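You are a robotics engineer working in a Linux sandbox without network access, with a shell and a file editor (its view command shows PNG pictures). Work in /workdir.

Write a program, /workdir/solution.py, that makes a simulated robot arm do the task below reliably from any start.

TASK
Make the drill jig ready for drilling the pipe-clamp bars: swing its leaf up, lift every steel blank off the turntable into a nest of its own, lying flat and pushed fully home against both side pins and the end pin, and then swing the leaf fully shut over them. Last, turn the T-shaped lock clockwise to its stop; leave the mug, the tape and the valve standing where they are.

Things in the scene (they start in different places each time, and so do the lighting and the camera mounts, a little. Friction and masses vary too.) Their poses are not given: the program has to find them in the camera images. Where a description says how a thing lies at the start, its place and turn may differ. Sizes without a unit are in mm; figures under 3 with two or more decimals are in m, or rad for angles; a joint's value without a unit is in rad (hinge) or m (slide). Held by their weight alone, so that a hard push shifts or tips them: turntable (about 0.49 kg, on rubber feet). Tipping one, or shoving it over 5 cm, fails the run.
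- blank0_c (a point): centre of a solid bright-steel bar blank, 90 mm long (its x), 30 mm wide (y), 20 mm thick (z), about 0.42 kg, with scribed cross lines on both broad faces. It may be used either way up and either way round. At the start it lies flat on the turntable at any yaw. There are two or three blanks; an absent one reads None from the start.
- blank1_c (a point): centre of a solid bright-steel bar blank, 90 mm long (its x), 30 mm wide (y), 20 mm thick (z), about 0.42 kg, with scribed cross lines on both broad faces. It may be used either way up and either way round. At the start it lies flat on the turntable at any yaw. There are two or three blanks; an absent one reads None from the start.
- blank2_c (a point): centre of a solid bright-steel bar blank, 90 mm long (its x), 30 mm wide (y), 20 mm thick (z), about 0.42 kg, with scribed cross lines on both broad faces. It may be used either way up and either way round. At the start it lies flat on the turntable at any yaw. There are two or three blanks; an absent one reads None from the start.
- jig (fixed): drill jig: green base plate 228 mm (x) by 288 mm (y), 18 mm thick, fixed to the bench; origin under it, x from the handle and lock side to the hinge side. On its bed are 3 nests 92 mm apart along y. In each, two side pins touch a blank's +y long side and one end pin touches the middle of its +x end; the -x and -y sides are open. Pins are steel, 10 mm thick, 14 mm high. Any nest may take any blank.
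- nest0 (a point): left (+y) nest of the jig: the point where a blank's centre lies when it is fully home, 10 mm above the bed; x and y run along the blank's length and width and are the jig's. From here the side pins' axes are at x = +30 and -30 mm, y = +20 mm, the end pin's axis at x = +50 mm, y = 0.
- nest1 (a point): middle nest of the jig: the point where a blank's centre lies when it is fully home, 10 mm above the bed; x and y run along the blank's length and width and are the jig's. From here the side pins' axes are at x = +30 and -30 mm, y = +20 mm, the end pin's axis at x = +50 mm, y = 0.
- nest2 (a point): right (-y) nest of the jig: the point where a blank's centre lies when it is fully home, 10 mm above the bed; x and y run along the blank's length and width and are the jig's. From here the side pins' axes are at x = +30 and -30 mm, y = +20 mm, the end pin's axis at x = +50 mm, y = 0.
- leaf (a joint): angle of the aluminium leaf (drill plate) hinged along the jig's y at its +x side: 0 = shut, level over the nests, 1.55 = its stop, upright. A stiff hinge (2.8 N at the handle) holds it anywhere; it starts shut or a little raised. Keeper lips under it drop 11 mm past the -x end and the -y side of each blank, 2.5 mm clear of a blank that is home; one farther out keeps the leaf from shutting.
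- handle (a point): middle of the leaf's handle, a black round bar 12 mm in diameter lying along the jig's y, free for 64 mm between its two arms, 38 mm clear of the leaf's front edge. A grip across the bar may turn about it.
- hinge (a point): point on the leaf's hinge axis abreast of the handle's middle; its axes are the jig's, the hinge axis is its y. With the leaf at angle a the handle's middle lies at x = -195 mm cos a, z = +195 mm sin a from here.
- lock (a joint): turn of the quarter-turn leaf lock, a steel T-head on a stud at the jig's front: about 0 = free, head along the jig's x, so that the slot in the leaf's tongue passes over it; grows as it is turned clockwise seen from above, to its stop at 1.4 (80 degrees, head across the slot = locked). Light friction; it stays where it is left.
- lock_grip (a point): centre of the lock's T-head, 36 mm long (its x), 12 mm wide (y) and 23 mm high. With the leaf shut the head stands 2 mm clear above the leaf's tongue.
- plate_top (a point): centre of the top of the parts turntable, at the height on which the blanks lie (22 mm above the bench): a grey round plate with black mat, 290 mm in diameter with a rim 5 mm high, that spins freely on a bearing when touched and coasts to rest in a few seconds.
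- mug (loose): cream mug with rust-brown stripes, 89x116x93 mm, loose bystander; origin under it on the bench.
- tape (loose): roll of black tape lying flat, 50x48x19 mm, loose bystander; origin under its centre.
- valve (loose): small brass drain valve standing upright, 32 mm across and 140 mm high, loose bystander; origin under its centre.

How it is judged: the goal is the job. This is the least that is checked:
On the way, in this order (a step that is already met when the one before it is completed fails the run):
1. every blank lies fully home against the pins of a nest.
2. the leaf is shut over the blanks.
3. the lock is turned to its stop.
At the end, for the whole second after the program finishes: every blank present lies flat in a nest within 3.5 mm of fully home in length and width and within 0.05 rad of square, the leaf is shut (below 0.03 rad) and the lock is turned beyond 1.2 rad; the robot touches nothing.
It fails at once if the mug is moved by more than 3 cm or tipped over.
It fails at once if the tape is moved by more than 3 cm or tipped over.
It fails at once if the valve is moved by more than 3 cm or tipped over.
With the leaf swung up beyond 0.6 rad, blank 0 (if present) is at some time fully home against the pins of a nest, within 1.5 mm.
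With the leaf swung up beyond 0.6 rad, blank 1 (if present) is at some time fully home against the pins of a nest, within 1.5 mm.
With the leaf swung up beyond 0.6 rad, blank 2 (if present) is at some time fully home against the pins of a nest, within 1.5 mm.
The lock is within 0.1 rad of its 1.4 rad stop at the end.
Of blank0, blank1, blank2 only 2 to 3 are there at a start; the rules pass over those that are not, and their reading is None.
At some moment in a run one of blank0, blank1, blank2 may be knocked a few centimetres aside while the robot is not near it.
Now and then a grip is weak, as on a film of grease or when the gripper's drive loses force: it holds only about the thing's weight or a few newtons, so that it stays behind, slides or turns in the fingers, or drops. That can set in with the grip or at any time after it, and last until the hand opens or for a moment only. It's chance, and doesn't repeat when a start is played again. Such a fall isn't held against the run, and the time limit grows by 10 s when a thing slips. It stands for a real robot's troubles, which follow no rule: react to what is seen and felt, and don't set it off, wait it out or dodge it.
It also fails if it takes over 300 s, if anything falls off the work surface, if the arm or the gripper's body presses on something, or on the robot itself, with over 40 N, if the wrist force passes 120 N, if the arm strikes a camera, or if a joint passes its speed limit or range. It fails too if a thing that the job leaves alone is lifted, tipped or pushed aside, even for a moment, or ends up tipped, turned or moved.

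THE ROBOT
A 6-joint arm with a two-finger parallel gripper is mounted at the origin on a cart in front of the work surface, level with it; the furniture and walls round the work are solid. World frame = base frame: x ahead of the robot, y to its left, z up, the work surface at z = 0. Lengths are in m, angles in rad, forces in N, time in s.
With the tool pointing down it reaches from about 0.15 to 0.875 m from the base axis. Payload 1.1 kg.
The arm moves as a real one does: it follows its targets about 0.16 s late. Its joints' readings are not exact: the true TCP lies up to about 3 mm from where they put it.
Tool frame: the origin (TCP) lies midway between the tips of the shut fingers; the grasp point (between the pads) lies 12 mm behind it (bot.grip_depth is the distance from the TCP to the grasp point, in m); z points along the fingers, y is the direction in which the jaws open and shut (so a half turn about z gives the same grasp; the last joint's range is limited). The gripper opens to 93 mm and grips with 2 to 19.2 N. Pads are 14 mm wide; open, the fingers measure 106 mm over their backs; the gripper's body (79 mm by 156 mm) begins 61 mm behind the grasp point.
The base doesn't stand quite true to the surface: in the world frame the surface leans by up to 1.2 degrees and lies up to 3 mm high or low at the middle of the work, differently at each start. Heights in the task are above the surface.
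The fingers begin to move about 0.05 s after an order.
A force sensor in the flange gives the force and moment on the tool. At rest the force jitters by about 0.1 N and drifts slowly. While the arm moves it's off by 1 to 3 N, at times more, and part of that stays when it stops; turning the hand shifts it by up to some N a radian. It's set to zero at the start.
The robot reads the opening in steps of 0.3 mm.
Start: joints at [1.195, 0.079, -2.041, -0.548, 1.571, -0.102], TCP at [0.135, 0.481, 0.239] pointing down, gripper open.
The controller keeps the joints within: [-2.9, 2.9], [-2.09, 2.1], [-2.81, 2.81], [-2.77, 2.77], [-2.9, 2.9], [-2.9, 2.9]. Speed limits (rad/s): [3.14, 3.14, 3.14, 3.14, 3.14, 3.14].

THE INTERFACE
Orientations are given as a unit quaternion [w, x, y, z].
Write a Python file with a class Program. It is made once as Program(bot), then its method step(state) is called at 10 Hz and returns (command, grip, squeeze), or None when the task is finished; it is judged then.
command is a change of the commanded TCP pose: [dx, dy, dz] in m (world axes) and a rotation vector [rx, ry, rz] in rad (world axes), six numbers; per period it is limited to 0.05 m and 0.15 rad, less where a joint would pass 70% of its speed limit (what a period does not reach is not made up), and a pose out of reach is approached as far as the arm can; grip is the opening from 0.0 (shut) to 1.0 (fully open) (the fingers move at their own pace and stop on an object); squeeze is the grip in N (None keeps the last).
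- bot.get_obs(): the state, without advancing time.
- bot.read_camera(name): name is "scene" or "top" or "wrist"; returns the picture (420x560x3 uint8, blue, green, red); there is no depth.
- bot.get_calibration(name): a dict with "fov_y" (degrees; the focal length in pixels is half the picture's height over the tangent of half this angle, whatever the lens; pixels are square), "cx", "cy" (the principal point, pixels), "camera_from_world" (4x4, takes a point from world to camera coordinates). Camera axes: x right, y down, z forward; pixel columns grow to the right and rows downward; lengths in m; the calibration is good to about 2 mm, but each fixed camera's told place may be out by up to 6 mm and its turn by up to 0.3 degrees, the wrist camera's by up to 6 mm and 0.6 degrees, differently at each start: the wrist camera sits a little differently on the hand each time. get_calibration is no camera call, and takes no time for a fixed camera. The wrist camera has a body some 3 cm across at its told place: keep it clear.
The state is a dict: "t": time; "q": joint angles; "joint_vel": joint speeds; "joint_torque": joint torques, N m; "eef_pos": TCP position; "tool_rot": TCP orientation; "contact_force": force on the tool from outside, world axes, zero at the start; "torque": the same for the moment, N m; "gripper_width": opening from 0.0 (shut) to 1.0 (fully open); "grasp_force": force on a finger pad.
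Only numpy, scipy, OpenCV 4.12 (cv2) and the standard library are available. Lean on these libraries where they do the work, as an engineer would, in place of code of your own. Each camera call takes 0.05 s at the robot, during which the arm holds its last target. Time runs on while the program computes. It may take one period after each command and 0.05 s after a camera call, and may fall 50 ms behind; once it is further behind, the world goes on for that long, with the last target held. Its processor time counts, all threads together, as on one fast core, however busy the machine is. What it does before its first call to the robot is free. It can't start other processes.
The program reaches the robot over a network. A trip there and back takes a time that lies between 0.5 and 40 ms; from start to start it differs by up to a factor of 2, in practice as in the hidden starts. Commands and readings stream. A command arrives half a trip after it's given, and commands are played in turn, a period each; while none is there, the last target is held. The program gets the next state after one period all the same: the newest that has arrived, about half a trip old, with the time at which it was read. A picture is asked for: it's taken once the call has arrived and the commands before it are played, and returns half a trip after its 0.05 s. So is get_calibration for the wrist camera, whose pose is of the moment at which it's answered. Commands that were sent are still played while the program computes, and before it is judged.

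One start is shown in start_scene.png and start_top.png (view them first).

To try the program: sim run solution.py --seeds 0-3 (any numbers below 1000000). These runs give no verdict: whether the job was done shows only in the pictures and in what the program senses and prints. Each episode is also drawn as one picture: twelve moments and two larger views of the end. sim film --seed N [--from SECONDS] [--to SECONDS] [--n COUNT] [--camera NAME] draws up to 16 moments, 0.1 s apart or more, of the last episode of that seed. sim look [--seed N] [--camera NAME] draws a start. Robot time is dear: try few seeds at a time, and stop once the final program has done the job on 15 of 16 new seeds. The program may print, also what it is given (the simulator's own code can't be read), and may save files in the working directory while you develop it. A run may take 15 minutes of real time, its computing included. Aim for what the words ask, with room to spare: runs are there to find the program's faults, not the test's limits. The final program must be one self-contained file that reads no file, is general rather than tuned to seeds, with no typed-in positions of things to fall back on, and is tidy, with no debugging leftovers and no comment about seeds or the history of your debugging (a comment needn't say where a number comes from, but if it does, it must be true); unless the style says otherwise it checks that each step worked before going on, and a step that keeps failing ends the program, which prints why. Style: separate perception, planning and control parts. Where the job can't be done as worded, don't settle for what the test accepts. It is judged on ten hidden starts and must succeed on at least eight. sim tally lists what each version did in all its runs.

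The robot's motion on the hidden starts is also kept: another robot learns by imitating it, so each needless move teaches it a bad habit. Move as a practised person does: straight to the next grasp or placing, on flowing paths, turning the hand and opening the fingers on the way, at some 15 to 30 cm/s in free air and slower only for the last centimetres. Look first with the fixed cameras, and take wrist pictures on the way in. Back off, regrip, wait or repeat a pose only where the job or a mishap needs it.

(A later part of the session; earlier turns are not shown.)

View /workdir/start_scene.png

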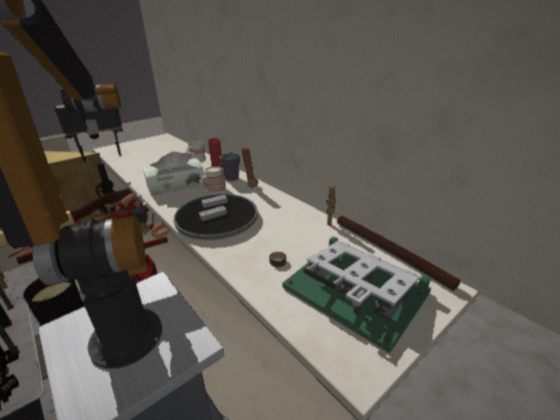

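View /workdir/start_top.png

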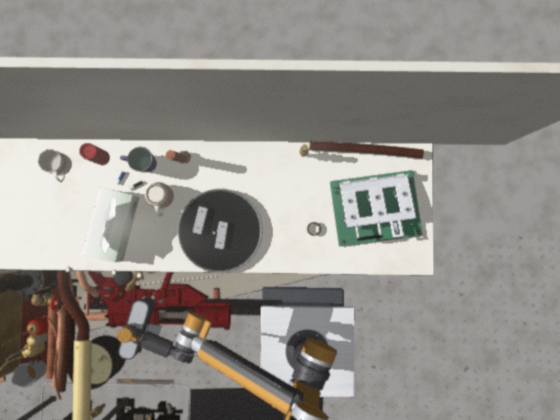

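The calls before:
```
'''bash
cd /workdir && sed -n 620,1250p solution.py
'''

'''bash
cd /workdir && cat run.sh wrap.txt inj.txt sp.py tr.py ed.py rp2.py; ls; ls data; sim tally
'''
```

```text
        radius = np.hypot(steps[:, None], steps)
        mat = np.median(shade[radius < TABLE_RADIUS - 0.02])
        bright = np.where(radius < TABLE_RADIUS - 0.01, shade - mat, 0).astype(np.float32)
        yaws, blanks = np.arange(0, np.pi, np.pi / 36), []
        scores = np.array([cv2.filter2D(bright, -1, rectangle_kernel(BLANK_HALF, yaw, cell, 15 * MM, 8 * MM))
                           for yaw in yaws])
        least = max(0.15, 0.55 * scores.max())
        while scores.max() > least and len(blanks) < 3:
            turn, row, column = np.unravel_index(np.argmax(scores), scores.shape)
            centre = self.table + (steps[row], steps[column])
            blanks.append(frame((*centre, TABLE_TOP + BLANK_HALF[2]), (0, 0, yaws[turn])))
            offsets = np.stack(np.meshgrid(steps - steps[row], steps - steps[column], indexing="ij"), axis=-1)
            scores[:, np.all(np.abs(offsets @ blanks[-1][:2, :2]) < BLANK_HALF[:2] + 12 * MM, axis=-1)] = 0
        if not blanks:
            raise Failure("the top camera shows no blank on the turntable")
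        return blanks

    def _find_wall(self):
        """The x at which the bright bench ends behind the work."""
        near = max(self.jig[0, 3] + PLATE_HALF[0], self.table[0] + TABLE_RADIUS) - 0.02
        xs = np.arange(near, near + 0.3, MM)
        ys = np.arange(min(self.jig[1, 3], self.table[1]), max(self.jig[1, 3], self.table[1]) + 0.15, 5 * MM)
        profile = np.percentile(self.top.plan_view(self.top.shade, xs, ys, 0.0), 80, axis=1)
        return xs[4 + np.argmax(profile[:-8] - profile[8:])]

    def _find_valve(self, side):
        """The upright line of the valve's height that looks most like brass in both cameras."""
        score = 1.0
        for view in (self.top, side):
            image = cv2.GaussianBlur(view.image, (3, 3), 0).astype(np.float32) + 8
            bench = image[view.grey >= np.percentile(view.grey, 90)].mean(axis=0)
            b, g, r = cv2.split(image / bench)
            brass = np.clip(np.minimum(g - b, 2.5 * (g - b) - (r - b)) / (g + 0.05), 0, 0.4).astype(np.float32)
            heights = np.linspace(0.2, 0.95, 6) * 2 * VALVE_HALF[2]
            brass = cv2.dilate(brass, np.ones((3, 3), np.uint8))
            score = score * np.mean([view.plan_view(brass, self.xs, self.ys, z) for z in heights], axis=0)
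        middle = (self.jig[:2, 3] + self.table) / 2
        x, y = np.meshgrid(self.xs, self.ys, indexing="ij")
        near_work = (np.hypot(x - middle[0], y - middle[1]) < 0.4) & (x < self.wall) & (x > middle[0] - 0.2)
        return self._peak(cv2.GaussianBlur(score, (0, 0), 2) * near_work)


class Blank:
    """A blank's last known frame, and the nest in which it was seen home, if any."""

    def __init__(self, place, nest=None):
        self.place, self.nest = place, nest
        self.misses = 0

    def offset(self, place):
        """About how far the blank's ends are from those of one at another place."""
        turn = wrap(heading(self.place) - heading(place), np.pi)
        return np.hypot(distance(self.place, place), BLANK_HALF[0] * turn)


class Scene:
    """All that is known of the work, kept up to date from wrist views."""

    def __init__(self, layout):
        self.jig = Jig(layout.jig)
        self.table, self.wall, self.valve = layout.table, layout.wall, layout.valve
        self.blanks = [Blank(place) for place in layout.blanks]
        self.count = len(self.blanks)

    @property
    def loose(self):
        return [blank for blank in self.blanks if blank.nest is None]

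    @property
    def loaded(self):
        return not self.loose and len(self.blanks) >= self.count

    def nearest(self, place, within):
        near = [blank for blank in self.blanks if blank.offset(place) < within]
        return min(near, key=lambda blank: blank.offset(place), default=None)

    def observe(self, view):
        """Update the jig and the blanks from a view taken with an empty hand; returns the blanks seen."""
        places = find_blanks(view, self.jig, np.array([0, BED, TABLE_TOP]) + BLANK_HALF[2])
        over_jig = np.linalg.norm(view.origin[:2] - self.jig.base[:2, 3]) < 0.2
        jig_seen = over_jig and self.jig.observe(view, places + [blank.place for blank in self.blanks])
        seen = []
        for place in places:
            known = self.nearest(place, 20 * MM)
            was_home = known.nest if known and known.offset(place) < 8 * MM else None
            seen.append(Blank(place, self._nest_holding(view, place, was_home) if jig_seen else was_home))
            if known:
                self.blanks.remove(known)
        for blank in self.blanks:
            if self._would_show(view, blank):
                blank.nest, blank.misses = None, blank.misses + 1
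        unseen = [blank for blank in self.blanks if blank.misses < 2]
        self.count = min(max(self.count, len(seen) + sum(blank.nest is not None for blank in unseen)), len(NESTS))
        unseen.sort(key=lambda blank: (blank.misses, blank.nest is None, -distance(blank.place, view.hand)))
        self.blanks = seen + unseen[:max(self.count - len(seen), 0)]
        return seen

    def _would_show(self, view, blank):
        """Whether a blank that is missing from a view must have gone from where it was."""
        marks = apply(blank.place, BLANK_MARKS)
        if blank.nest is not None and view.match_dots(marks, 4)[0].any():
            return False
        close = np.linalg.norm(marks - view.origin, axis=1).max() < 0.33
        around = (marks[:, None] + 10 * MM * np.array([(1, 0, 0), (-1, 0, 0), (0, 1, 0), (0, -1, 0)])).reshape(-1, 3)
        return close and view.sharp and view.sees(around, self.jig.leaf_boxes()).all()

    def pin_gaps(self, view, place):
        """The nearest nest, and the gaps between a blank lying on the bed and that nest's three pins."""
        index = int(np.argmin([distance(self.jig.nest(k), place) for k in range(len(NESTS))]))
        local = relative(self.jig.nest(index), place)
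        centre, eye = local[:3, 3], apply(np.linalg.inv(self.jig.nest(index)), view.origin)
        if abs(centre[2]) > 5 * MM:
            return index, np.full(3, np.inf)
        sight = centre + BLANK_HALF[2] * UP - eye
        centre = centre - sight * centre[2] / sight[2]  # the bed gives the height better than the picture
        skew = 30 * MM * np.sin(wrap(heading(local), np.pi))
        return index, -np.array([centre[0], centre[1] + skew, centre[1] - skew])

    def _nest_holding(self, view, place, was_home):
        index, gaps = self.pin_gaps(view, place)
        allowed = 2.0 * MM if was_home == index else 1.0 * MM  # later views are from farther off
        return index if np.all((gaps < allowed) & (gaps > -2.5 * MM)) else None


# ======================================================================================
# PLANNING
# ======================================================================================

FLIP = Rotation.from_rotvec((np.pi, 0, 0))
JOINT_LIMITS = np.array([2.9, 2.09, 2.81, 2.77, 2.9, 2.9])
SHOULDER_HEIGHT, UPPER_ARM, FOREARM, WRIST_LINK, SIDE_OFFSET, TOOL_LENGTH = 0.2402, 0.3953, 0.373, 0.148, 0.0512, 0.2012

BLANK_LEAN = 0.25  # the hand leans back so that its camera clears the raised leaf
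BLANK_GRIP = np.array([2.0, 0.0, -3.0]) * MM  # the TCP in a gripped blank's frame
HANDLE_DEPTH = 13 * MM  # how far the fingertips reach past the handle's axis
LEAF_UP, LEAF_SHUT = 1.53, 0.025


def rotations(poses):
    poses = np.asarray(poses)
    return Rotation.from_rotvec(poses[..., [4, 5, 5]] * (1, 1, 0)) * Rotation.from_rotvec(poses[..., 3:4] * UP) * FLIP


def pose_of(hand):
    axis = np.cross(-UP, hand[:3, 2])
    lean = unit(axis) * np.arctan2(np.linalg.norm(axis), -hand[2, 2])
    return np.r_[hand[:3, 3], heading(frame(rotvec=-lean) @ hand), lean[:2]]


def hand_at(base, point, yaw=0.0, lean=0.0):
    """The hand pointing down at a point of `base`, its fingers swung by `lean` toward that frame's x."""
    return base @ frame(point, (0, -lean, 0)) @ frame(rotvec=yaw * UP) @ frame(rotvec=(np.pi, 0, 0))


def shifted(pose, offset):
    return pose + np.r_[offset, 0, 0, 0]


def solve_arm(poses):
    """Joint angles (elbow up) for poses, and the wrist's centre, the fourth joint and the elbow."""
    turns = rotations(poses).as_matrix()
    wrist = poses[:, :3] - TOOL_LENGTH * turns[:, :, 2]
    radius = np.maximum(np.hypot(wrist[:, 0], wrist[:, 1]), 1.01 * SIDE_OFFSET)
    q1 = np.arctan2(wrist[:, 1], wrist[:, 0]) - np.arcsin(SIDE_OFFSET / radius)
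    ahead = np.c_[np.cos(q1), np.sin(q1), 0 * q1]
    left = np.cross(UP, ahead)
    pitch = np.arctan2(-turns[:, 2, 2], np.sum(turns[:, :, 2] * ahead, axis=1))
    link = np.sin(pitch)[:, None] * ahead + np.cos(pitch)[:, None] * UP
    q5 = np.arccos(np.clip(-np.sum(turns[:, :, 2] * left, axis=1), -1, 1))
    q6 = np.arctan2(-np.sum(turns[:, :, 1] * link, axis=1), np.sum(turns[:, :, 0] * link, axis=1))
    fourth = wrist - WRIST_LINK * link
    out, rise = np.sum(fourth * ahead, axis=1), fourth[:, 2] - SHOULDER_HEIGHT
    q3 = -np.arccos(np.clip((out ** 2 + rise ** 2 - UPPER_ARM ** 2 - FOREARM ** 2) / (2 * UPPER_ARM * FOREARM), -1, 1))
    q2 = np.arctan2(out, rise) + np.arctan2(FOREARM * np.sin(q3), UPPER_ARM + FOREARM * np.cos(q3))
    elbow = UPPER_ARM * np.sin(q2)[:, None] * ahead + (SHOULDER_HEIGHT + UPPER_ARM * np.cos(q2))[:, None] * UP
    return np.c_[q1, q2, q3, pitch - q2 + q3, q5, q6], wrist, fourth, elbow


def spline(controls, count=120):
    controls = np.array(controls)
    degree = min(2, len(controls) - 1)
    knots = np.r_[[0] * degree, np.linspace(0, 1, len(controls) - degree + 1), [1] * degree]
    return BSpline(knots, controls, degree)(np.linspace(0, 1, count))


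class Planner:
    """Chooses grips and paths that keep the robot clear of the scene."""

    MARGIN = 8 * MM
    BODY = np.vstack([rectangle((0, 0, z), 39.5 * MM, 78 * MM, 4, 8)[:, 0] for z in (-72.5 * MM, -120 * MM)]
                     + [np.array(list(product((39.5, -39.5), (78, -78), (-72.5, -120)))) * MM])
    FINGER = np.array(list(product((-7, 0, 7), (0, 7), (0, -15)))) * MM
    HELD = np.array(list(product((-45, -15, 15, 45), (-15, 15), (10,)))) * MM

    def __init__(self, scene, cameras):
        self.scene, self.cameras = scene, cameras

    def _tall_distance(self, points):
        """Distance to the wall, the valve and the leaf."""
        scene = self.scene
        boxes = [(frame((*scene.valve, VALVE_HALF[2])), VALVE_HALF), *scene.jig.leaf_boxes()]
        return np.min([scene.wall - points[..., 0]] + [box_distance(points, *box) for box in boxes], axis=0)

    def arm_clearance(self, poses):
        """For each pose, the room left round the gripper's body, the camera and the arm's links."""
        joints, wrist, fourth, elbow = solve_arm(poses)
        hand = poses[:, None, :3] + np.vstack([self.BODY, self.cameras.mount[:3, 3]]) @ rotations(poses).inv().as_matrix()
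        links = np.stack([wrist, (wrist + fourth) / 2, fourth, 0.8 * fourth + 0.2 * elbow], axis=1)
        radii = np.r_[np.zeros(len(self.BODY)), 0.018, 0.04, 0.04, 0.06, 0.05]
        points = np.concatenate([hand, links], axis=1)
        room = np.min(np.minimum(self._tall_distance(points), points[..., 2] - 0.05) - radii, axis=1)
        from_base = np.hypot(fourth[:, 0], fourth[:, 1]) - 0.13
        from_limits = 0.2 * np.min(JOINT_LIMITS - 0.03 - np.abs(joints), axis=1)
        return np.min([room, from_base, from_limits], axis=0)

    def _tip_clearance(self, poses, opening, holding):
        """For each pose in free air, the room left round the fingers and what they hold."""
        tips = np.vstack(both_fingers(self.FINGER, opening))
        if holding:
            tips = np.vstack([tips, apply(frame((0, 0, -3 * MM), (0, -BLANK_LEAN, 0)), self.HELD)])
        points = poses[:, None, :3] + tips @ rotations(poses).inv().as_matrix()
        jig = self.scene.jig
        low = np.minimum(jig.height(points) - 0.048, box_distance(points, *jig.lock_box()))
        return np.min(np.minimum(self._tall_distance(points), low), axis=1)

    def route(self, start, velocity, goal, leave, arrive, opening, holding=False):
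        """A smooth path that leaves along one offset, arrives along another, and is clear in between."""
        head = [start] + [start + 0.15 * velocity] * bool(np.abs(velocity).max() > 0.01)
        if np.any(leave):
            head += [shifted(head[-1], 0.3 * leave), shifted(head[-1], leave)]
        offset = head[-1] - goal
        drop = offset[:3] @ unit(arrive)
        if np.linalg.norm(offset[:3] - drop * unit(arrive)) < 0.7 * drop < 0.06 and np.abs(offset[3:]).max() < 0.3:
            return spline(head + [shifted(goal, share * drop * unit(arrive)) for share in (0.7, 0.35)] + [goal])
        tail = [shifted(goal, arrive), shifted(goal, 0.3 * arrive), goal]
        first, last = head[-1], tail[0]
        inward = -unit(np.r_[(first + last)[:2], 0])
        detours = sorted(product((0, 0.03, 0.06, 0.1, 0.15, -0.05, -0.1), (0, 0.025, 0.06, 0.12)),
                         key=lambda detour: np.hypot(*detour))
        ends = self.arm_clearance(np.array([start, goal])).min()
        best_room, best = -np.inf, None
        for back, up in detours:
            vias = [shifted(first + share * (last - first), back * inward + up * UP) for share in (0.3, 0.7)]
            path = spline(head + vias + tail)
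            poses = path[::3]
            free = ((np.linalg.norm(poses[:, :3] - start[:3], axis=1) > 0.8 * max(np.linalg.norm(leave), 0.03))
                    & (np.linalg.norm(poses[:, :3] - goal[:3], axis=1) > 0.8 * np.linalg.norm(arrive)))
            room = self.arm_clearance(poses).min() + max(self.MARGIN - ends + MM, 0)
            if free.any():
                room = min(room, self._tip_clearance(poses[free], opening, holding).min())
            if room > self.MARGIN:
                return path
            if room > best_room:
                best_room, best = room, path
        if best_room < 0:
            raise Failure("there is no clear path for the arm")
        return best

    def handle_grip(self, angle):
        """Across the bar, leaning back more as the leaf rises so that the hand keeps off the wall."""
        jig = self.scene.jig
        bar = apply(frame(HINGE, (0, angle, 0)), HANDLE)
        lean = 0.15 + 0.4 * np.clip(angle / LEAF_UP, 0, 1) ** 3
        return pose_of(hand_at(jig.base, bar, np.pi / 2, lean) @ frame((0, 0, HANDLE_DEPTH)))

    def leaf_angle(self, hand):
        """The leaf's angle while this hand holds its handle."""
        bar = apply(relative(self.scene.jig.base, hand), (0, 0, -HANDLE_DEPTH)) - HINGE
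        return np.arctan2(bar[2], -bar[0])

    def lock_grip(self, turn):
        return pose_of(hand_at(self.scene.jig.base, LOCK - 4 * MM * UP, -turn))

    def blank_grip(self, place, yaw, along=0.0):
        """Level across a blank, from the end that is nearer to `yaw`, `along` from its middle."""
        base = self.scene.jig.base
        local = relative(base, place)
< truncated lines 278-302 >
...k(self, start):
        """The loose blank to take next, those astray in the jig first, and how; None if none can be reached."""
        choices = [(cost - (distance(blank.place, self.scene.jig.base) < 0.17), blank, pose, along, opening)
                   for blank in self.scene.loose
                   for cost, room, pose, along, opening in self.grip_options(blank, start) if room > 2 * MM]
        return min(choices, key=lambda choice: choice[0])[1:] if choices else None

    def next_nest(self, picked):
        """A free nest: the one the blank lay at, else the middle one last, as from there all are in view."""
        scene = self.scene
        nests = [scene.jig.nest(index) for index in range(len(NESTS))]
        far, middle, near = sorted(range(len(NESTS)), key=lambda k: -np.linalg.norm(nests[k][:2, 3] - scene.table))
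        order = [far, near, middle] if scene.count > 2 else [near, middle, far]
        order.sort(key=lambda k: distance(nests[k], picked) > 0.04)
        footprint = np.vstack([BLANK_OUTLINE[:, 0], both_fingers(self.FINGER, 46 * MM)[1]])
        for index in order:
            points = apply(nests[index], footprint)
            if all(box_distance(points, blank.place, BLANK_HALF).min() > 6 * MM for blank in scene.blanks):
                return index
        raise Failure("no nest is free")

    def nest_grip(self, index, in_hand):
        """The pose that brings a held blank home, as level as the hand's lean allows."""
        along = in_hand[:3, 0] * np.sign(in_hand[0, 0])
        lean = np.arctan2(along[2], along[0])
        lean = BLANK_LEAN if abs(lean - BLANK_LEAN) < 0.04 else np.clip(lean, 0.2, 0.45)
        hand = hand_at(self.scene.jig.base, NESTS[index], lean=lean)
        return pose_of(hand @ frame(-in_hand[:3, 3]))

    def lookout(self, point):
        """A pose from which the wrist camera sees the bench round a point."""
        yaw = np.arctan2(point[1], point[0])
        base = frame((point[0], point[1], 0), yaw * UP)
        poses = np.array([pose_of(hand_at(base, (-back, 0, 0.15), lean=BLANK_LEAN))
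                          for back in (0.02, 0.06, 0.1, 0.15, -0.03, -0.08)])
        return poses[np.argmax(np.minimum(self.arm_clearance(poses), 2 * self.MARGIN))]


# ======================================================================================
# CONTROL
# ======================================================================================

class Arm:
    """Follows paths. The methods that take time are generators of one command per period."""

    SPEED, TURN_RATE, JOINT_RATE, ACCELERATION = 0.27, 1.35, 1.8, 0.7
    WEIGHTS = np.array([1, 1, 1, 0.12, 0.12, 0.12])  # what a radian counts as in a path's length

    def __init__(self, state):
        self.state = state
        self.pose = pose_of(self.hand)
        self.velocity = np.zeros(6)
        self.opening, self.squeeze = MAX_OPENING, 10.0
        self.follow(np.array([self.pose, self.pose]))

    @property
    def hand(self):
        return hand_frame(self.state)

    @property
    def width(self):
        return self.state["gripper_width"] * MAX_OPENING

    @property
    def force(self):
        return np.array(self.state["contact_force"])

    @property
    def left(self):
        """Length of the path still to go."""
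        return self.lengths[-1] - np.interp(self.clock, self.times, self.lengths)

    def follow(self, path, speed=SPEED, arrival=0.03):
        """Time a path within the speed limits, going on from the present speed; slow at the end."""
        steps = np.diff(path, axis=0)
        lengths = np.maximum(np.linalg.norm(steps * self.WEIGHTS, axis=1), 1e-9)
        self.lengths = np.r_[0, np.cumsum(lengths)]
        shortest = np.max([np.linalg.norm(steps[:, :3], axis=1) / speed,
                           np.linalg.norm(steps[:, 3:], axis=1) / self.TURN_RATE,
                           np.abs(np.diff(solve_arm(path)[0], axis=0)).max(axis=1) / self.JOINT_RATE], axis=0)
        limits = np.r_[np.linalg.norm(self.velocity * self.WEIGHTS), lengths / np.maximum(shortest, 1e-9)]
        bends = np.linalg.norm(np.diff(unit(steps * self.WEIGHTS), axis=0), axis=1) / lengths[1:]
        limits[1:-1] = np.minimum(limits[1:-1], np.maximum(np.sqrt(2.5 / np.maximum(bends, 1e-9)), 0.05))
        limits = np.minimum(limits, arrival + 2.8 * (self.lengths[-1] - self.lengths))
        gained = 2 * self.ACCELERATION * self.lengths
        squares = np.minimum.accumulate(limits ** 2 - gained) + gained
        squares = np.minimum.accumulate((squares + gained)[::-1])[::-1] - gained
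        speeds = np.sqrt(np.maximum(squares, 1e-8))
        self.times = np.r_[0, np.cumsum(2 * lengths / (speeds[1:] + speeds[:-1]))]
        self.path, self.clock, self.limits = path, 0.0, (speed, arrival)

    def retarget(self, goal):
        """Bend the rest of the path smoothly to a nearby goal."""
        done = self.lengths[-1] - self.left
        shares = np.linspace(0, 1, 80)
        marks = done + shares * self.left
        rest = np.column_stack([np.interp(marks, self.lengths, column) for column in self.path.T])
        blend = np.clip(shares / 0.65, 0, 1)
        self.follow(rest + np.outer(blend ** 2 * (3 - 2 * blend), goal - rest[-1]), *self.limits)

    def command(self, pose):
        turn = (rotations(pose) * rotations(self.pose).inv()).as_rotvec()
        change = np.r_[pose[:3] - self.pose[:3], turn]
        self.velocity, self.pose = (pose - self.pose) / PERIOD, pose
        yield change, float(self.opening / MAX_OPENING), float(self.squeeze)

    def tick(self, offset=(0, 0, 0)):
        self.clock += PERIOD
        pose = np.array([np.interp(self.clock, self.times, column) for column in self.path.T])
        yield from self.command(shifted(pose, offset))

    def run(self, left=0.0, unless=lambda: False):
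        """Go on until no more than `left` remains; False if `unless` came true first."""
        while self.left > left + 1e-6:
            if unless():
                return False
            yield from self.tick()
        return not unless()

    def hold(self, periods=1):
        for _ in range(periods):
            yield from self.command(self.pose)

    def catch_up(self):
        """Wait for the lagging arm to reach the commanded pose."""
        for _ in range(3):
            if np.linalg.norm(self.state["eef_pos"] - self.pose[:3]) < 2.5 * MM:
                return
            yield from self.hold()

    def brake(self):
        yield from self.command(self.pose + 0.4 * PERIOD * self.velocity)
        yield from self.hold(2)
        self.follow(np.array([self.pose, self.pose]))

    def back_out(self, offset):
        """Give up the path and move by an offset from where the hand really is."""
        yield from self.command(self.pose + np.clip(pose_of(self.hand) - self.pose, -0.02, 0.02))
        self.velocity = np.zeros(6)
        self.follow(spline([self.pose, shifted(self.pose, offset)]), arrival=0.1)
        yield from self.run()

    def grip(self, squeeze):
        """Shut the fingers; returns the width at which they stop."""
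        self.opening, self.squeeze = 0.0, squeeze
        yield from self.hold(2)
        for _ in range(10):
            before = self.width
            yield from self.hold()
            if abs(self.width - before) < 1.5 * MM:
                break
        return self.width

    def release(self, opening):
        self.opening = opening
        yield from self.hold(2)
        for _ in range(6):
            if self.width > opening - 0.012:
                break
            yield from self.hold()

    def slide_home(self, axes, gaps, zero):
        """Slide what is held along y to a stop, then along x to another, resting lightly on what is below.

        `axes` has x, y and down as its rows, and `gaps` says how far off each stop is thought to be.
        A stop is known by a force that friction from the other two contacts could not give.
        """
        gains = np.array([0.05, 0.12, 0.06]) * MM
        start, travel, sided, ended = self.pose, np.zeros(3), False, 0
        for _ in range(18):
            pressing = -axes @ (self.force - zero)
            others = np.maximum(pressing, 0).sum() - np.maximum(pressing, 0)
            stopped = pressing > 2.7 + 0.28 * others
            sided = sided or stopped[1]
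            ended = ended + 1 if sided and stopped[0] else 0
            if ended == 2 or self.width < BLANK_HALF[1]:
                break
            wanted = np.array([11.0 if sided else 0.0, 7.0, 2.0])
            step = gains * (np.clip(pressing, wanted, wanted + 4) - pressing)
            lead = gaps + np.array([0.3 if sided else -1.5, 1.5, 0.0]) * MM
            brisk = (travel < lead) & (pressing < (4, 4, 2))
            step = np.where(brisk, np.maximum(step, np.minimum(lead - travel, 2 * MM)), step)
            travel = np.minimum(travel + step, gaps + (4 * MM, 6 * MM, 4 * MM))
            yield from self.command(shifted(start, travel @ axes))
        return ended == 2


# ======================================================================================
# TASK
# ======================================================================================

class Program:
    TRIES = 4

    def __init__(self, bot):
        self.bot = bot
        self.steps = self.work()
        self.arm = None

    def step(self, state):
        if self.arm:
            self.arm.state = state
        try:
            return next(self.steps, None)
        except Failure as failure:
            print(f"Stopped: {failure}.")
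            return None

    def work(self):
        self.cameras = Cameras(self.bot)
        self.scene = Scene(Layout(self.cameras.fixed("top"), self.cameras.fixed("scene")))
        self.planner = Planner(self.scene, self.cameras)
        self.arm = Arm(self.bot.get_obs())
        self.leave = np.zeros(3)  # the way by which the hand gets clear of what it last let go
        for _ in range(self.TRIES):
            if self.scene.jig.leaf < LEAF_UP - 0.08:
                yield from self.swing_leaf(opening=True)
            yield from self.load()
            if (yield from self.shut_leaf()):
                yield from self.turn_lock()
                return
        raise Failure("the leaf does not shut over the blanks")

    # ---- moving and looking

    def travel(self, goal, arrive, holding=False):
        arm = self.arm
        width = max(arm.opening, 2 * BLANK_HALF[1])
        arm.follow(self.planner.route(arm.pose, arm.velocity, goal, self.leave, arrive, width, holding))
        self.leave = np.zeros(3)

    def picture(self):
        """A wrist view on the move; a command goes out before the view is worked on."""
        view = self.cameras.wrist()
        yield from self.arm.tick()
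        return view

    def look(self):
        view = yield from self.picture()
        return self.scene.observe(view)

    # ---- the leaf

    def reach_handle(self, closing):
        """Bring the open fingers round the handle; False if a blank was seen astray before shutting."""
        arm, jig = self.arm, self.scene.jig
        goal = self.planner.handle_grip(jig.leaf)
        self.travel(goal, rotations(goal).apply((0, 0, -0.065)))
        doubt = 0.25
        if not jig.seen_closely:
            yield from self.first_look()
            doubt = 0.3
        arm.opening = 44 * MM
        if closing and jig.leaf > 1.2 and arm.left > 0.2:
            yield from arm.run(0.22)
            yield from self.look()
            if not self.scene.loaded:
                return False
        yield from arm.run(0.048)
        view = yield from self.picture()
        if len(self.cameras.finger_views) == 1:
            self.cameras.calibrate([view])
        jig.observe(view, [blank.place for blank in self.scene.blanks], (jig.leaf - doubt, jig.leaf + doubt))
        if not jig.seen_closely:
            raise Failure("the wrist camera does not show the jig")
        arm.retarget(self.planner.handle_grip(jig.leaf))
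        yield from arm.run()
        yield from arm.catch_up()
        return True

    def first_look(self):
        """On the first approach, calibrate the wrist camera and find the jig and its leaf."""
        arm, views = self.arm, []
        for left in (min(arm.left - 0.1, 0.4), 0.14):
            yield from arm.run(left)
            views.append((yield from self.picture()))
        self.cameras.calibrate(views)
        arm.opening = 44 * MM
        self.scene.jig.observe(views[-1], [], (0.0, 0.6))
        arm.retarget(self.planner.handle_grip(self.scene.jig.leaf))

    def swing_leaf(self, opening):
        """Take the leaf by its handle to one end of its swing; False if the blanks must be seen to first."""
        arm = self.arm
        for _ in range(self.TRIES):
            if not (yield from self.reach_handle(closing=not opening)):
                return False
            held = abs((yield from arm.grip(8.0)) - HANDLE_WIDTH) < 4 * MM
            if held:
                held = yield from self.pull_handle(LEAF_UP if opening else -0.045)
            yield from arm.release(44 * MM)
            self.leave = rotations(arm.pose).apply((0, 0, -0.045 if opening else -0.07))
            if held:
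                return True
            print("The handle slipped from the fingers.")
        raise Failure("the handle cannot be held")

    def pull_handle(self, target):
        """Lead the gripped handle round the hinge, yielding along the leaf; True if it came along."""
        arm, jig, planner = self.arm, self.scene.jig, self.planner
        arc = np.array([planner.handle_grip(angle) for angle in np.linspace(jig.leaf, target, 30)])
        arm.follow(spline(arc), speed=0.2)
        zero, slack = arm.force, 0.0
        while arm.left > 0:
            if arm.width < HANDLE_WIDTH / 2:
                yield from arm.brake()
                return False
            if arm.width < HANDLE_WIDTH + 8 * MM:
                jig.leaf = max(planner.leaf_angle(arm.hand), 0.0)
            outward, _, opening = jig.leaf_frame()[:3, :3].T * [[-1], [1], [1]]
            push = (arm.force - zero) @ outward
            slack = np.clip(slack + 0.1 * MM * (push - np.clip(push, -4, 4)), -6 * MM, 6 * MM)
            if target < 0 and jig.leaf < 0.15 and (arm.force - zero) @ opening > 10:
                break
            yield from arm.tick(slack * outward)
        yield from arm.hold(2)
        if abs(arm.width - HANDLE_WIDTH) > 6 * MM:
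            return False
        jig.leaf = max(planner.leaf_angle(arm.hand), 0.0)
        return True

    def shut_leaf(self):
        """Shut the leaf and head for the lock, checking on the way; False if it would not shut."""
        arm, jig = self.arm, self.scene.jig
        for _ in range(2):
            if not (yield from self.swing_leaf(opening=False)):
                return False
            self.travel(self.planner.lock_grip(0.0), 0.05 * UP)
            yield from arm.run(0.045)
            arm.opening = 36 * MM
```

```text
#!/bin/bash
(cat solution.py; sed "s/VERBOSE/${2:-0}/" wrap.txt; [ -n "$3" ] && cat $3) > dev.py; sim run dev.py --seeds $1


# ---------------- dev logging
import pickle,time,os,sys
np.set_printoptions(precision=2,suppress=True,linewidth=170)
_P=Program;_L=dict(log=[],pics=[]);_t=[0]
def _say(*a):print('%5.1f'%_t[0],*a)
_w=Cameras.wrist
def _wrist(s):
    v=_w(s);_L['pics'].append(dict(im=v.image,hand=v.hand,opening=v.opening,sharp=v.sharp,t=_t[0],mount=s.mount,lens=s.lens));return v
Cameras.wrist=_wrist
_f=Cameras.fixed
def _fixed(s,n):
    v=_f(s,n);_L[n]=(v.image,s.bot.get_calibration(n));return v
Cameras.fixed=_fixed
_jo=Jig.observe
def _obs(s,v,b,r=None):
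    b0=s.base;ok=_jo(s,v,b,r);d=relative(b0,s.base);_L['pics'][-1].update(jig=s.base,leaf=s.leaf)
    if V and(ok or r):_say(' jig pic',len(_L['pics'])-1,ok,d[:3,3]*1e3,Rotation.from_matrix(d[:3,:3]).as_rotvec()*1e3,'leaf %.3f'%s.leaf)
    return ok
Jig.observe=_obs
_so=Scene.observe
def _sobs(s,v):
    seen=_so(s,v);_L['pics'][-1]['blanks']=[b.place for b in seen];o=[]
    for b in seen:
        i,g=s.pin_gaps(v,b.place);l=relative(s.jig.base,b.place)
        o.append('n%s%s'%(b.nest,g*1e3) if np.abs(g).max()<.01 else '(%.0f %.0f %.1f y%.2f)'%(*l[:3,3]*1e3,heading(l)))
    _say(' pic',len(_L['pics'])-1,*o,'known',len(s.blanks),'/',s.count);return seen
Scene.observe=_sobs
def _gen(c,n,always=False):
    f=getattr(c,n)
    def g(s,*a,**k):
        t=_t[0];r=yield from f(s,*a,**k)
        if V or (always and r is not True):_say(n,'%.1fs'%(_t[0]-t),r if not isinstance(r,np.ndarray) else 'ok')
        return r
    setattr(c,n,g)
V=VERBOSE
_gen(Arm,'slide_home',1);_gen(_P,'pull_handle',1);_gen(Arm,'grip');_gen(_P,'turn_lock',1);_gen(_P,'search',1)
_ng=Planner.nest_grip
def _ngr(s,i,h):
    if V:_say(' in hand',h[:3,3]*1e3,h[:3,0])
    return _ng(s,i,h)
Planner.nest_grip=_ngr
class Program(_P):
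    def step(s,st):
        _t[0]=st['t'];t=time.process_time()
        try:r=super().step(st)
        except Exception:
            import traceback;traceback.print_exc(file=sys.stdout);r=None
        if hasattr(s,'planner') and s.arm:_L['log'].append(dict(st,pose=s.arm.pose,cpu=time.process_time()-t,open=s.arm.opening,room=0))
        if r is None:
            n='r%d'%(time.time()*1000%1e7);_L['scene_']=(s.scene.table,s.scene.wall,s.scene.valve,s.scene.jig.base);pickle.dump(_L,open('data/%s.pkl'%n,'wb'))
            c=np.array([l['cpu'] for l in _L['log']]);print(n,'cpu',np.sort(c)[-4:],'mount',s.cameras.mount_error*1e3,'leaf %.3f'%s.scene.jig.leaf)
        return r
_rng=np.random.default_rng(int(time.time()*1000));_I=dict(n=0,at=None,k=0)
_P2=Program
class Program(_P2):
    def step(s,st):
        r=super().step(st)
        if r is None:return r
        a=s.arm;hold=a.opening==0 and abs(a.width-.03)<.002 and a.squeeze>19
        if hold and _I['at'] is None and a.left>.25 and _I['n']<3:_I['at']=_rng.uniform(.03,a.left-.12)
        if hold and _I['at'] is not None and a.left<_I['at']:
            _I.update(n=_I['n']+1,at=None,k=2);_say('INJECT drop at',relative(s.scene.jig.base,a.hand)[:3,3]*1e3)
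        if _I['k']:_I['k']-=1;return r[0],.37,r[2]
        return r
import pickle,sys,cv2,numpy as np,solution as S
from mont import mont
L=pickle.load(open('data/%s.pkl'%sys.argv[1],'rb'));P=L['pics'];ims=[]
for i in (eval(sys.argv[2]) if len(sys.argv)>2 else range(len(P))):
    p=P[i];v=S.WristView(p['im'],p['lens'],p['hand'],p['mount'],p['opening']);im=p['im'].copy()
    def pts(Q,c):
        for u in np.clip(v.project(Q),-50,700):cv2.circle(im,tuple(np.round(u*16).astype(int)),12,c,-1,cv2.LINE_AA,4)
    for b in p.get('blanks',[]):pts(S.apply(b,S.BLANK_OUTLINE[:,0]),(0,0,255))
    if 'jig' in p:pts(S.apply(p['jig'],np.vstack([S.PLATE_OUTLINE[:,0],S.PINS+[0,0,.007],S.LOCK+[0,0,.0115]])),(255,0,255));pts(S.apply(p['jig']@S.frame(S.HINGE,(0,p['leaf'],0)),np.vstack([S.BUSHINGS,S.HANDLE])),(0,255,255))
    cv2.putText(im,'%d t%.1f'%(i,p['t']),(5,410),0,.6,(0,255,255),1);ims.append(im)
mont(ims,4 if len(ims)>9 else 3,'m1.png')
import pickle,sys,numpy as np,cv2
np.set_printoptions(precision=1,suppress=True,linewidth=170)
L=pickle.load(open('data/%s.pkl'%sys.argv[1],'rb'));J=L['scene_'][3];lg=L['log']
if len(sys.argv)>2:
    for l in lg:
        if float(sys.argv[2])<=l['t']<=float(sys.argv[3]):print('%.2f'%l['t'],(l['pose'][:3]-J[:3,3])@J[:3,:3]*1e3,(l['eef_pos']-J[:3,3])@J[:3,:3]*1e3,'yaw %.2f'%l['pose'][3],l['contact_force']@J[:3,:3],(l['torque']*100),'w %.1f g %.1f'%(l['gripper_width']*93,l['grasp_force']))
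else:
    t=np.array([l['t'] for l in lg]);p=np.array([l['eef_pos'] for l in lg]);v=np.linalg.norm(np.diff(p,axis=0),axis=1)/np.maximum(np.diff(t),.01)
    im=np.full((1200,1800,3),255,np.uint8);X=(t/t[-1]*1800)
    def pl(x,y,c):cv2.polylines(im,[np.c_[x,y].astype(np.int32)],0,c,1,cv2.LINE_AA)
    for k in range(4):pl([0,1800],[400-k*100]*2,(200,200,200))
    for s in range(0,int(t[-1]),2):cv2.putText(im,str(s),(int(s/t[-1]*1800),415),0,.4,(0,0,0))
    pl(X[1:],400-v*1000,(255,0,0));pl(X,400-p[:,2]*1000,(0,150,0));pl(X,[400-l['gripper_width']*93 for l in lg],(0,0,255))
    pl(900-p[:,1]*1600,1150-(p[:,0]-.28)*1600,(255,0,0));pl(900-p[:,1]*1600,800-p[:,2]*1600,(0,150,0));cv2.imwrite('m2.png',im)
s=open('solution.py').read()
def rep(a,b):
    global s
    assert s.count(a)>=1,a
    s=s.replace(a,b)
def between(a,b,new):
    global s
    i=s.index(a);j=s.index(b,i);s=s[:i]+new+s[j:]
def save(): open('solution.py','w').write(s)
import pickle,sys,glob,time,numpy as np,solution as S
np.set_printoptions(precision=1,suppress=True,linewidth=170)
tot=0;ts=[]
for f in sorted(glob.glob('data/r*.pkl')):
    L=pickle.load(open(f,'rb'))
    for i,p in enumerate(L['pics']):
        if 'blanks' not in p:continue
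        j=S.Jig(p.get('jig',L['scene_'][3]));j.leaf=1.52
        v=S.WristView(p['im'],p['lens'],p['hand'],p['mount'],p['opening']);t=time.time();bl=S.find_blanks(v,j,[.01,.028,.032]);ts.append(time.time()-t);tot+=len(bl)
        d=lambda a,B:min([S.distance(a,b) for b in B],default=1)
        new=[S.relative(j.base,a)[:3,3]*1e3 for a in bl if d(a,p['blanks'])>.004];lost=[S.relative(j.base,a)[:3,3]*1e3 for a in p['blanks'] if d(a,bl)>.004]
        if new or lost:print(f,i,'new',*new,'lost',*lost)
print(tot,max(ts))
a.py
a1.png
a2.png
a3.png
ba.py
ba2.py
ba3.py
data
dev.py
ed.py
fing.py
fw.txt
geo.py
geo2.py
ik.py
inj.txt
kin.py
lib.py
looks.txt
m1.png
m2.png
m3.png
mont.py
p0.py
p1.py
p2.py
pics
rp.py
rp2.py
run.sh
show.py
solution.py
sp.py
start_scene.png
start_top.png
t0.py
t1.py
t2.py
t3.py
tr.py
tri.py
wrap.txt
ba0.pkl
ba2.pkl
r3060350.pkl
r3242062.pkl
r3245375.pkl
r3283068.pkl
r3286361.pkl
r3462947.pkl
r3479123.pkl
r3482906.pkl
r3488208.pkl
r3512649.pkl
r3523201.pkl
r3644688.pkl
r3654523.pkl
r3674878.pkl
r3762678.pkl
start0.pkl
start1.pkl
start10.pkl
start2.pkl
start3.pkl
start4.pkl
start5.pkl
start6.pkl
start7.pkl
start8.pkl
start9.pkl
survey0.pkl
survey1.pkl
version 1, p0.py: 11 runs, on seeds 0-2,4,10-11,13,15,19-20,23; peak wrist force 0 N, highest fall 0 mm, largest shift of a thing to be left alone 0 mm
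version 2, p1.py: 1 runs, on seeds 0; peak wrist force 1 N, highest fall 0 mm, largest shift of a thing to be left alone 0 mm
version 3, p2.py: 1 runs, on seeds 0; peak wrist force 36 N, highest fall 0 mm, largest shift of a thing to be left alone 0 mm
version 4, dev.py: 1 runs, on seeds 0; peak wrist force 24 N, highest fall 0 mm, largest shift of a thing to be left alone 0 mm
version 5, dev.py: 4 runs, on seeds 1-2,4,11; peak wrist force 33 N, highest fall 0 mm, largest shift of a thing to be left alone 0 mm
version 6, dev.py: 6 runs, on seeds 1,10-11,13,20,23; peak wrist force 31 N, highest fall 0 mm, largest shift of a thing to be left alone 0 mm
version 7, dev.py: 4 runs, on seeds 100-103; peak wrist force 34 N, highest fall 76 mm, largest shift of a thing to be left alone 0 mm
The program as it stands hasn't run.
```

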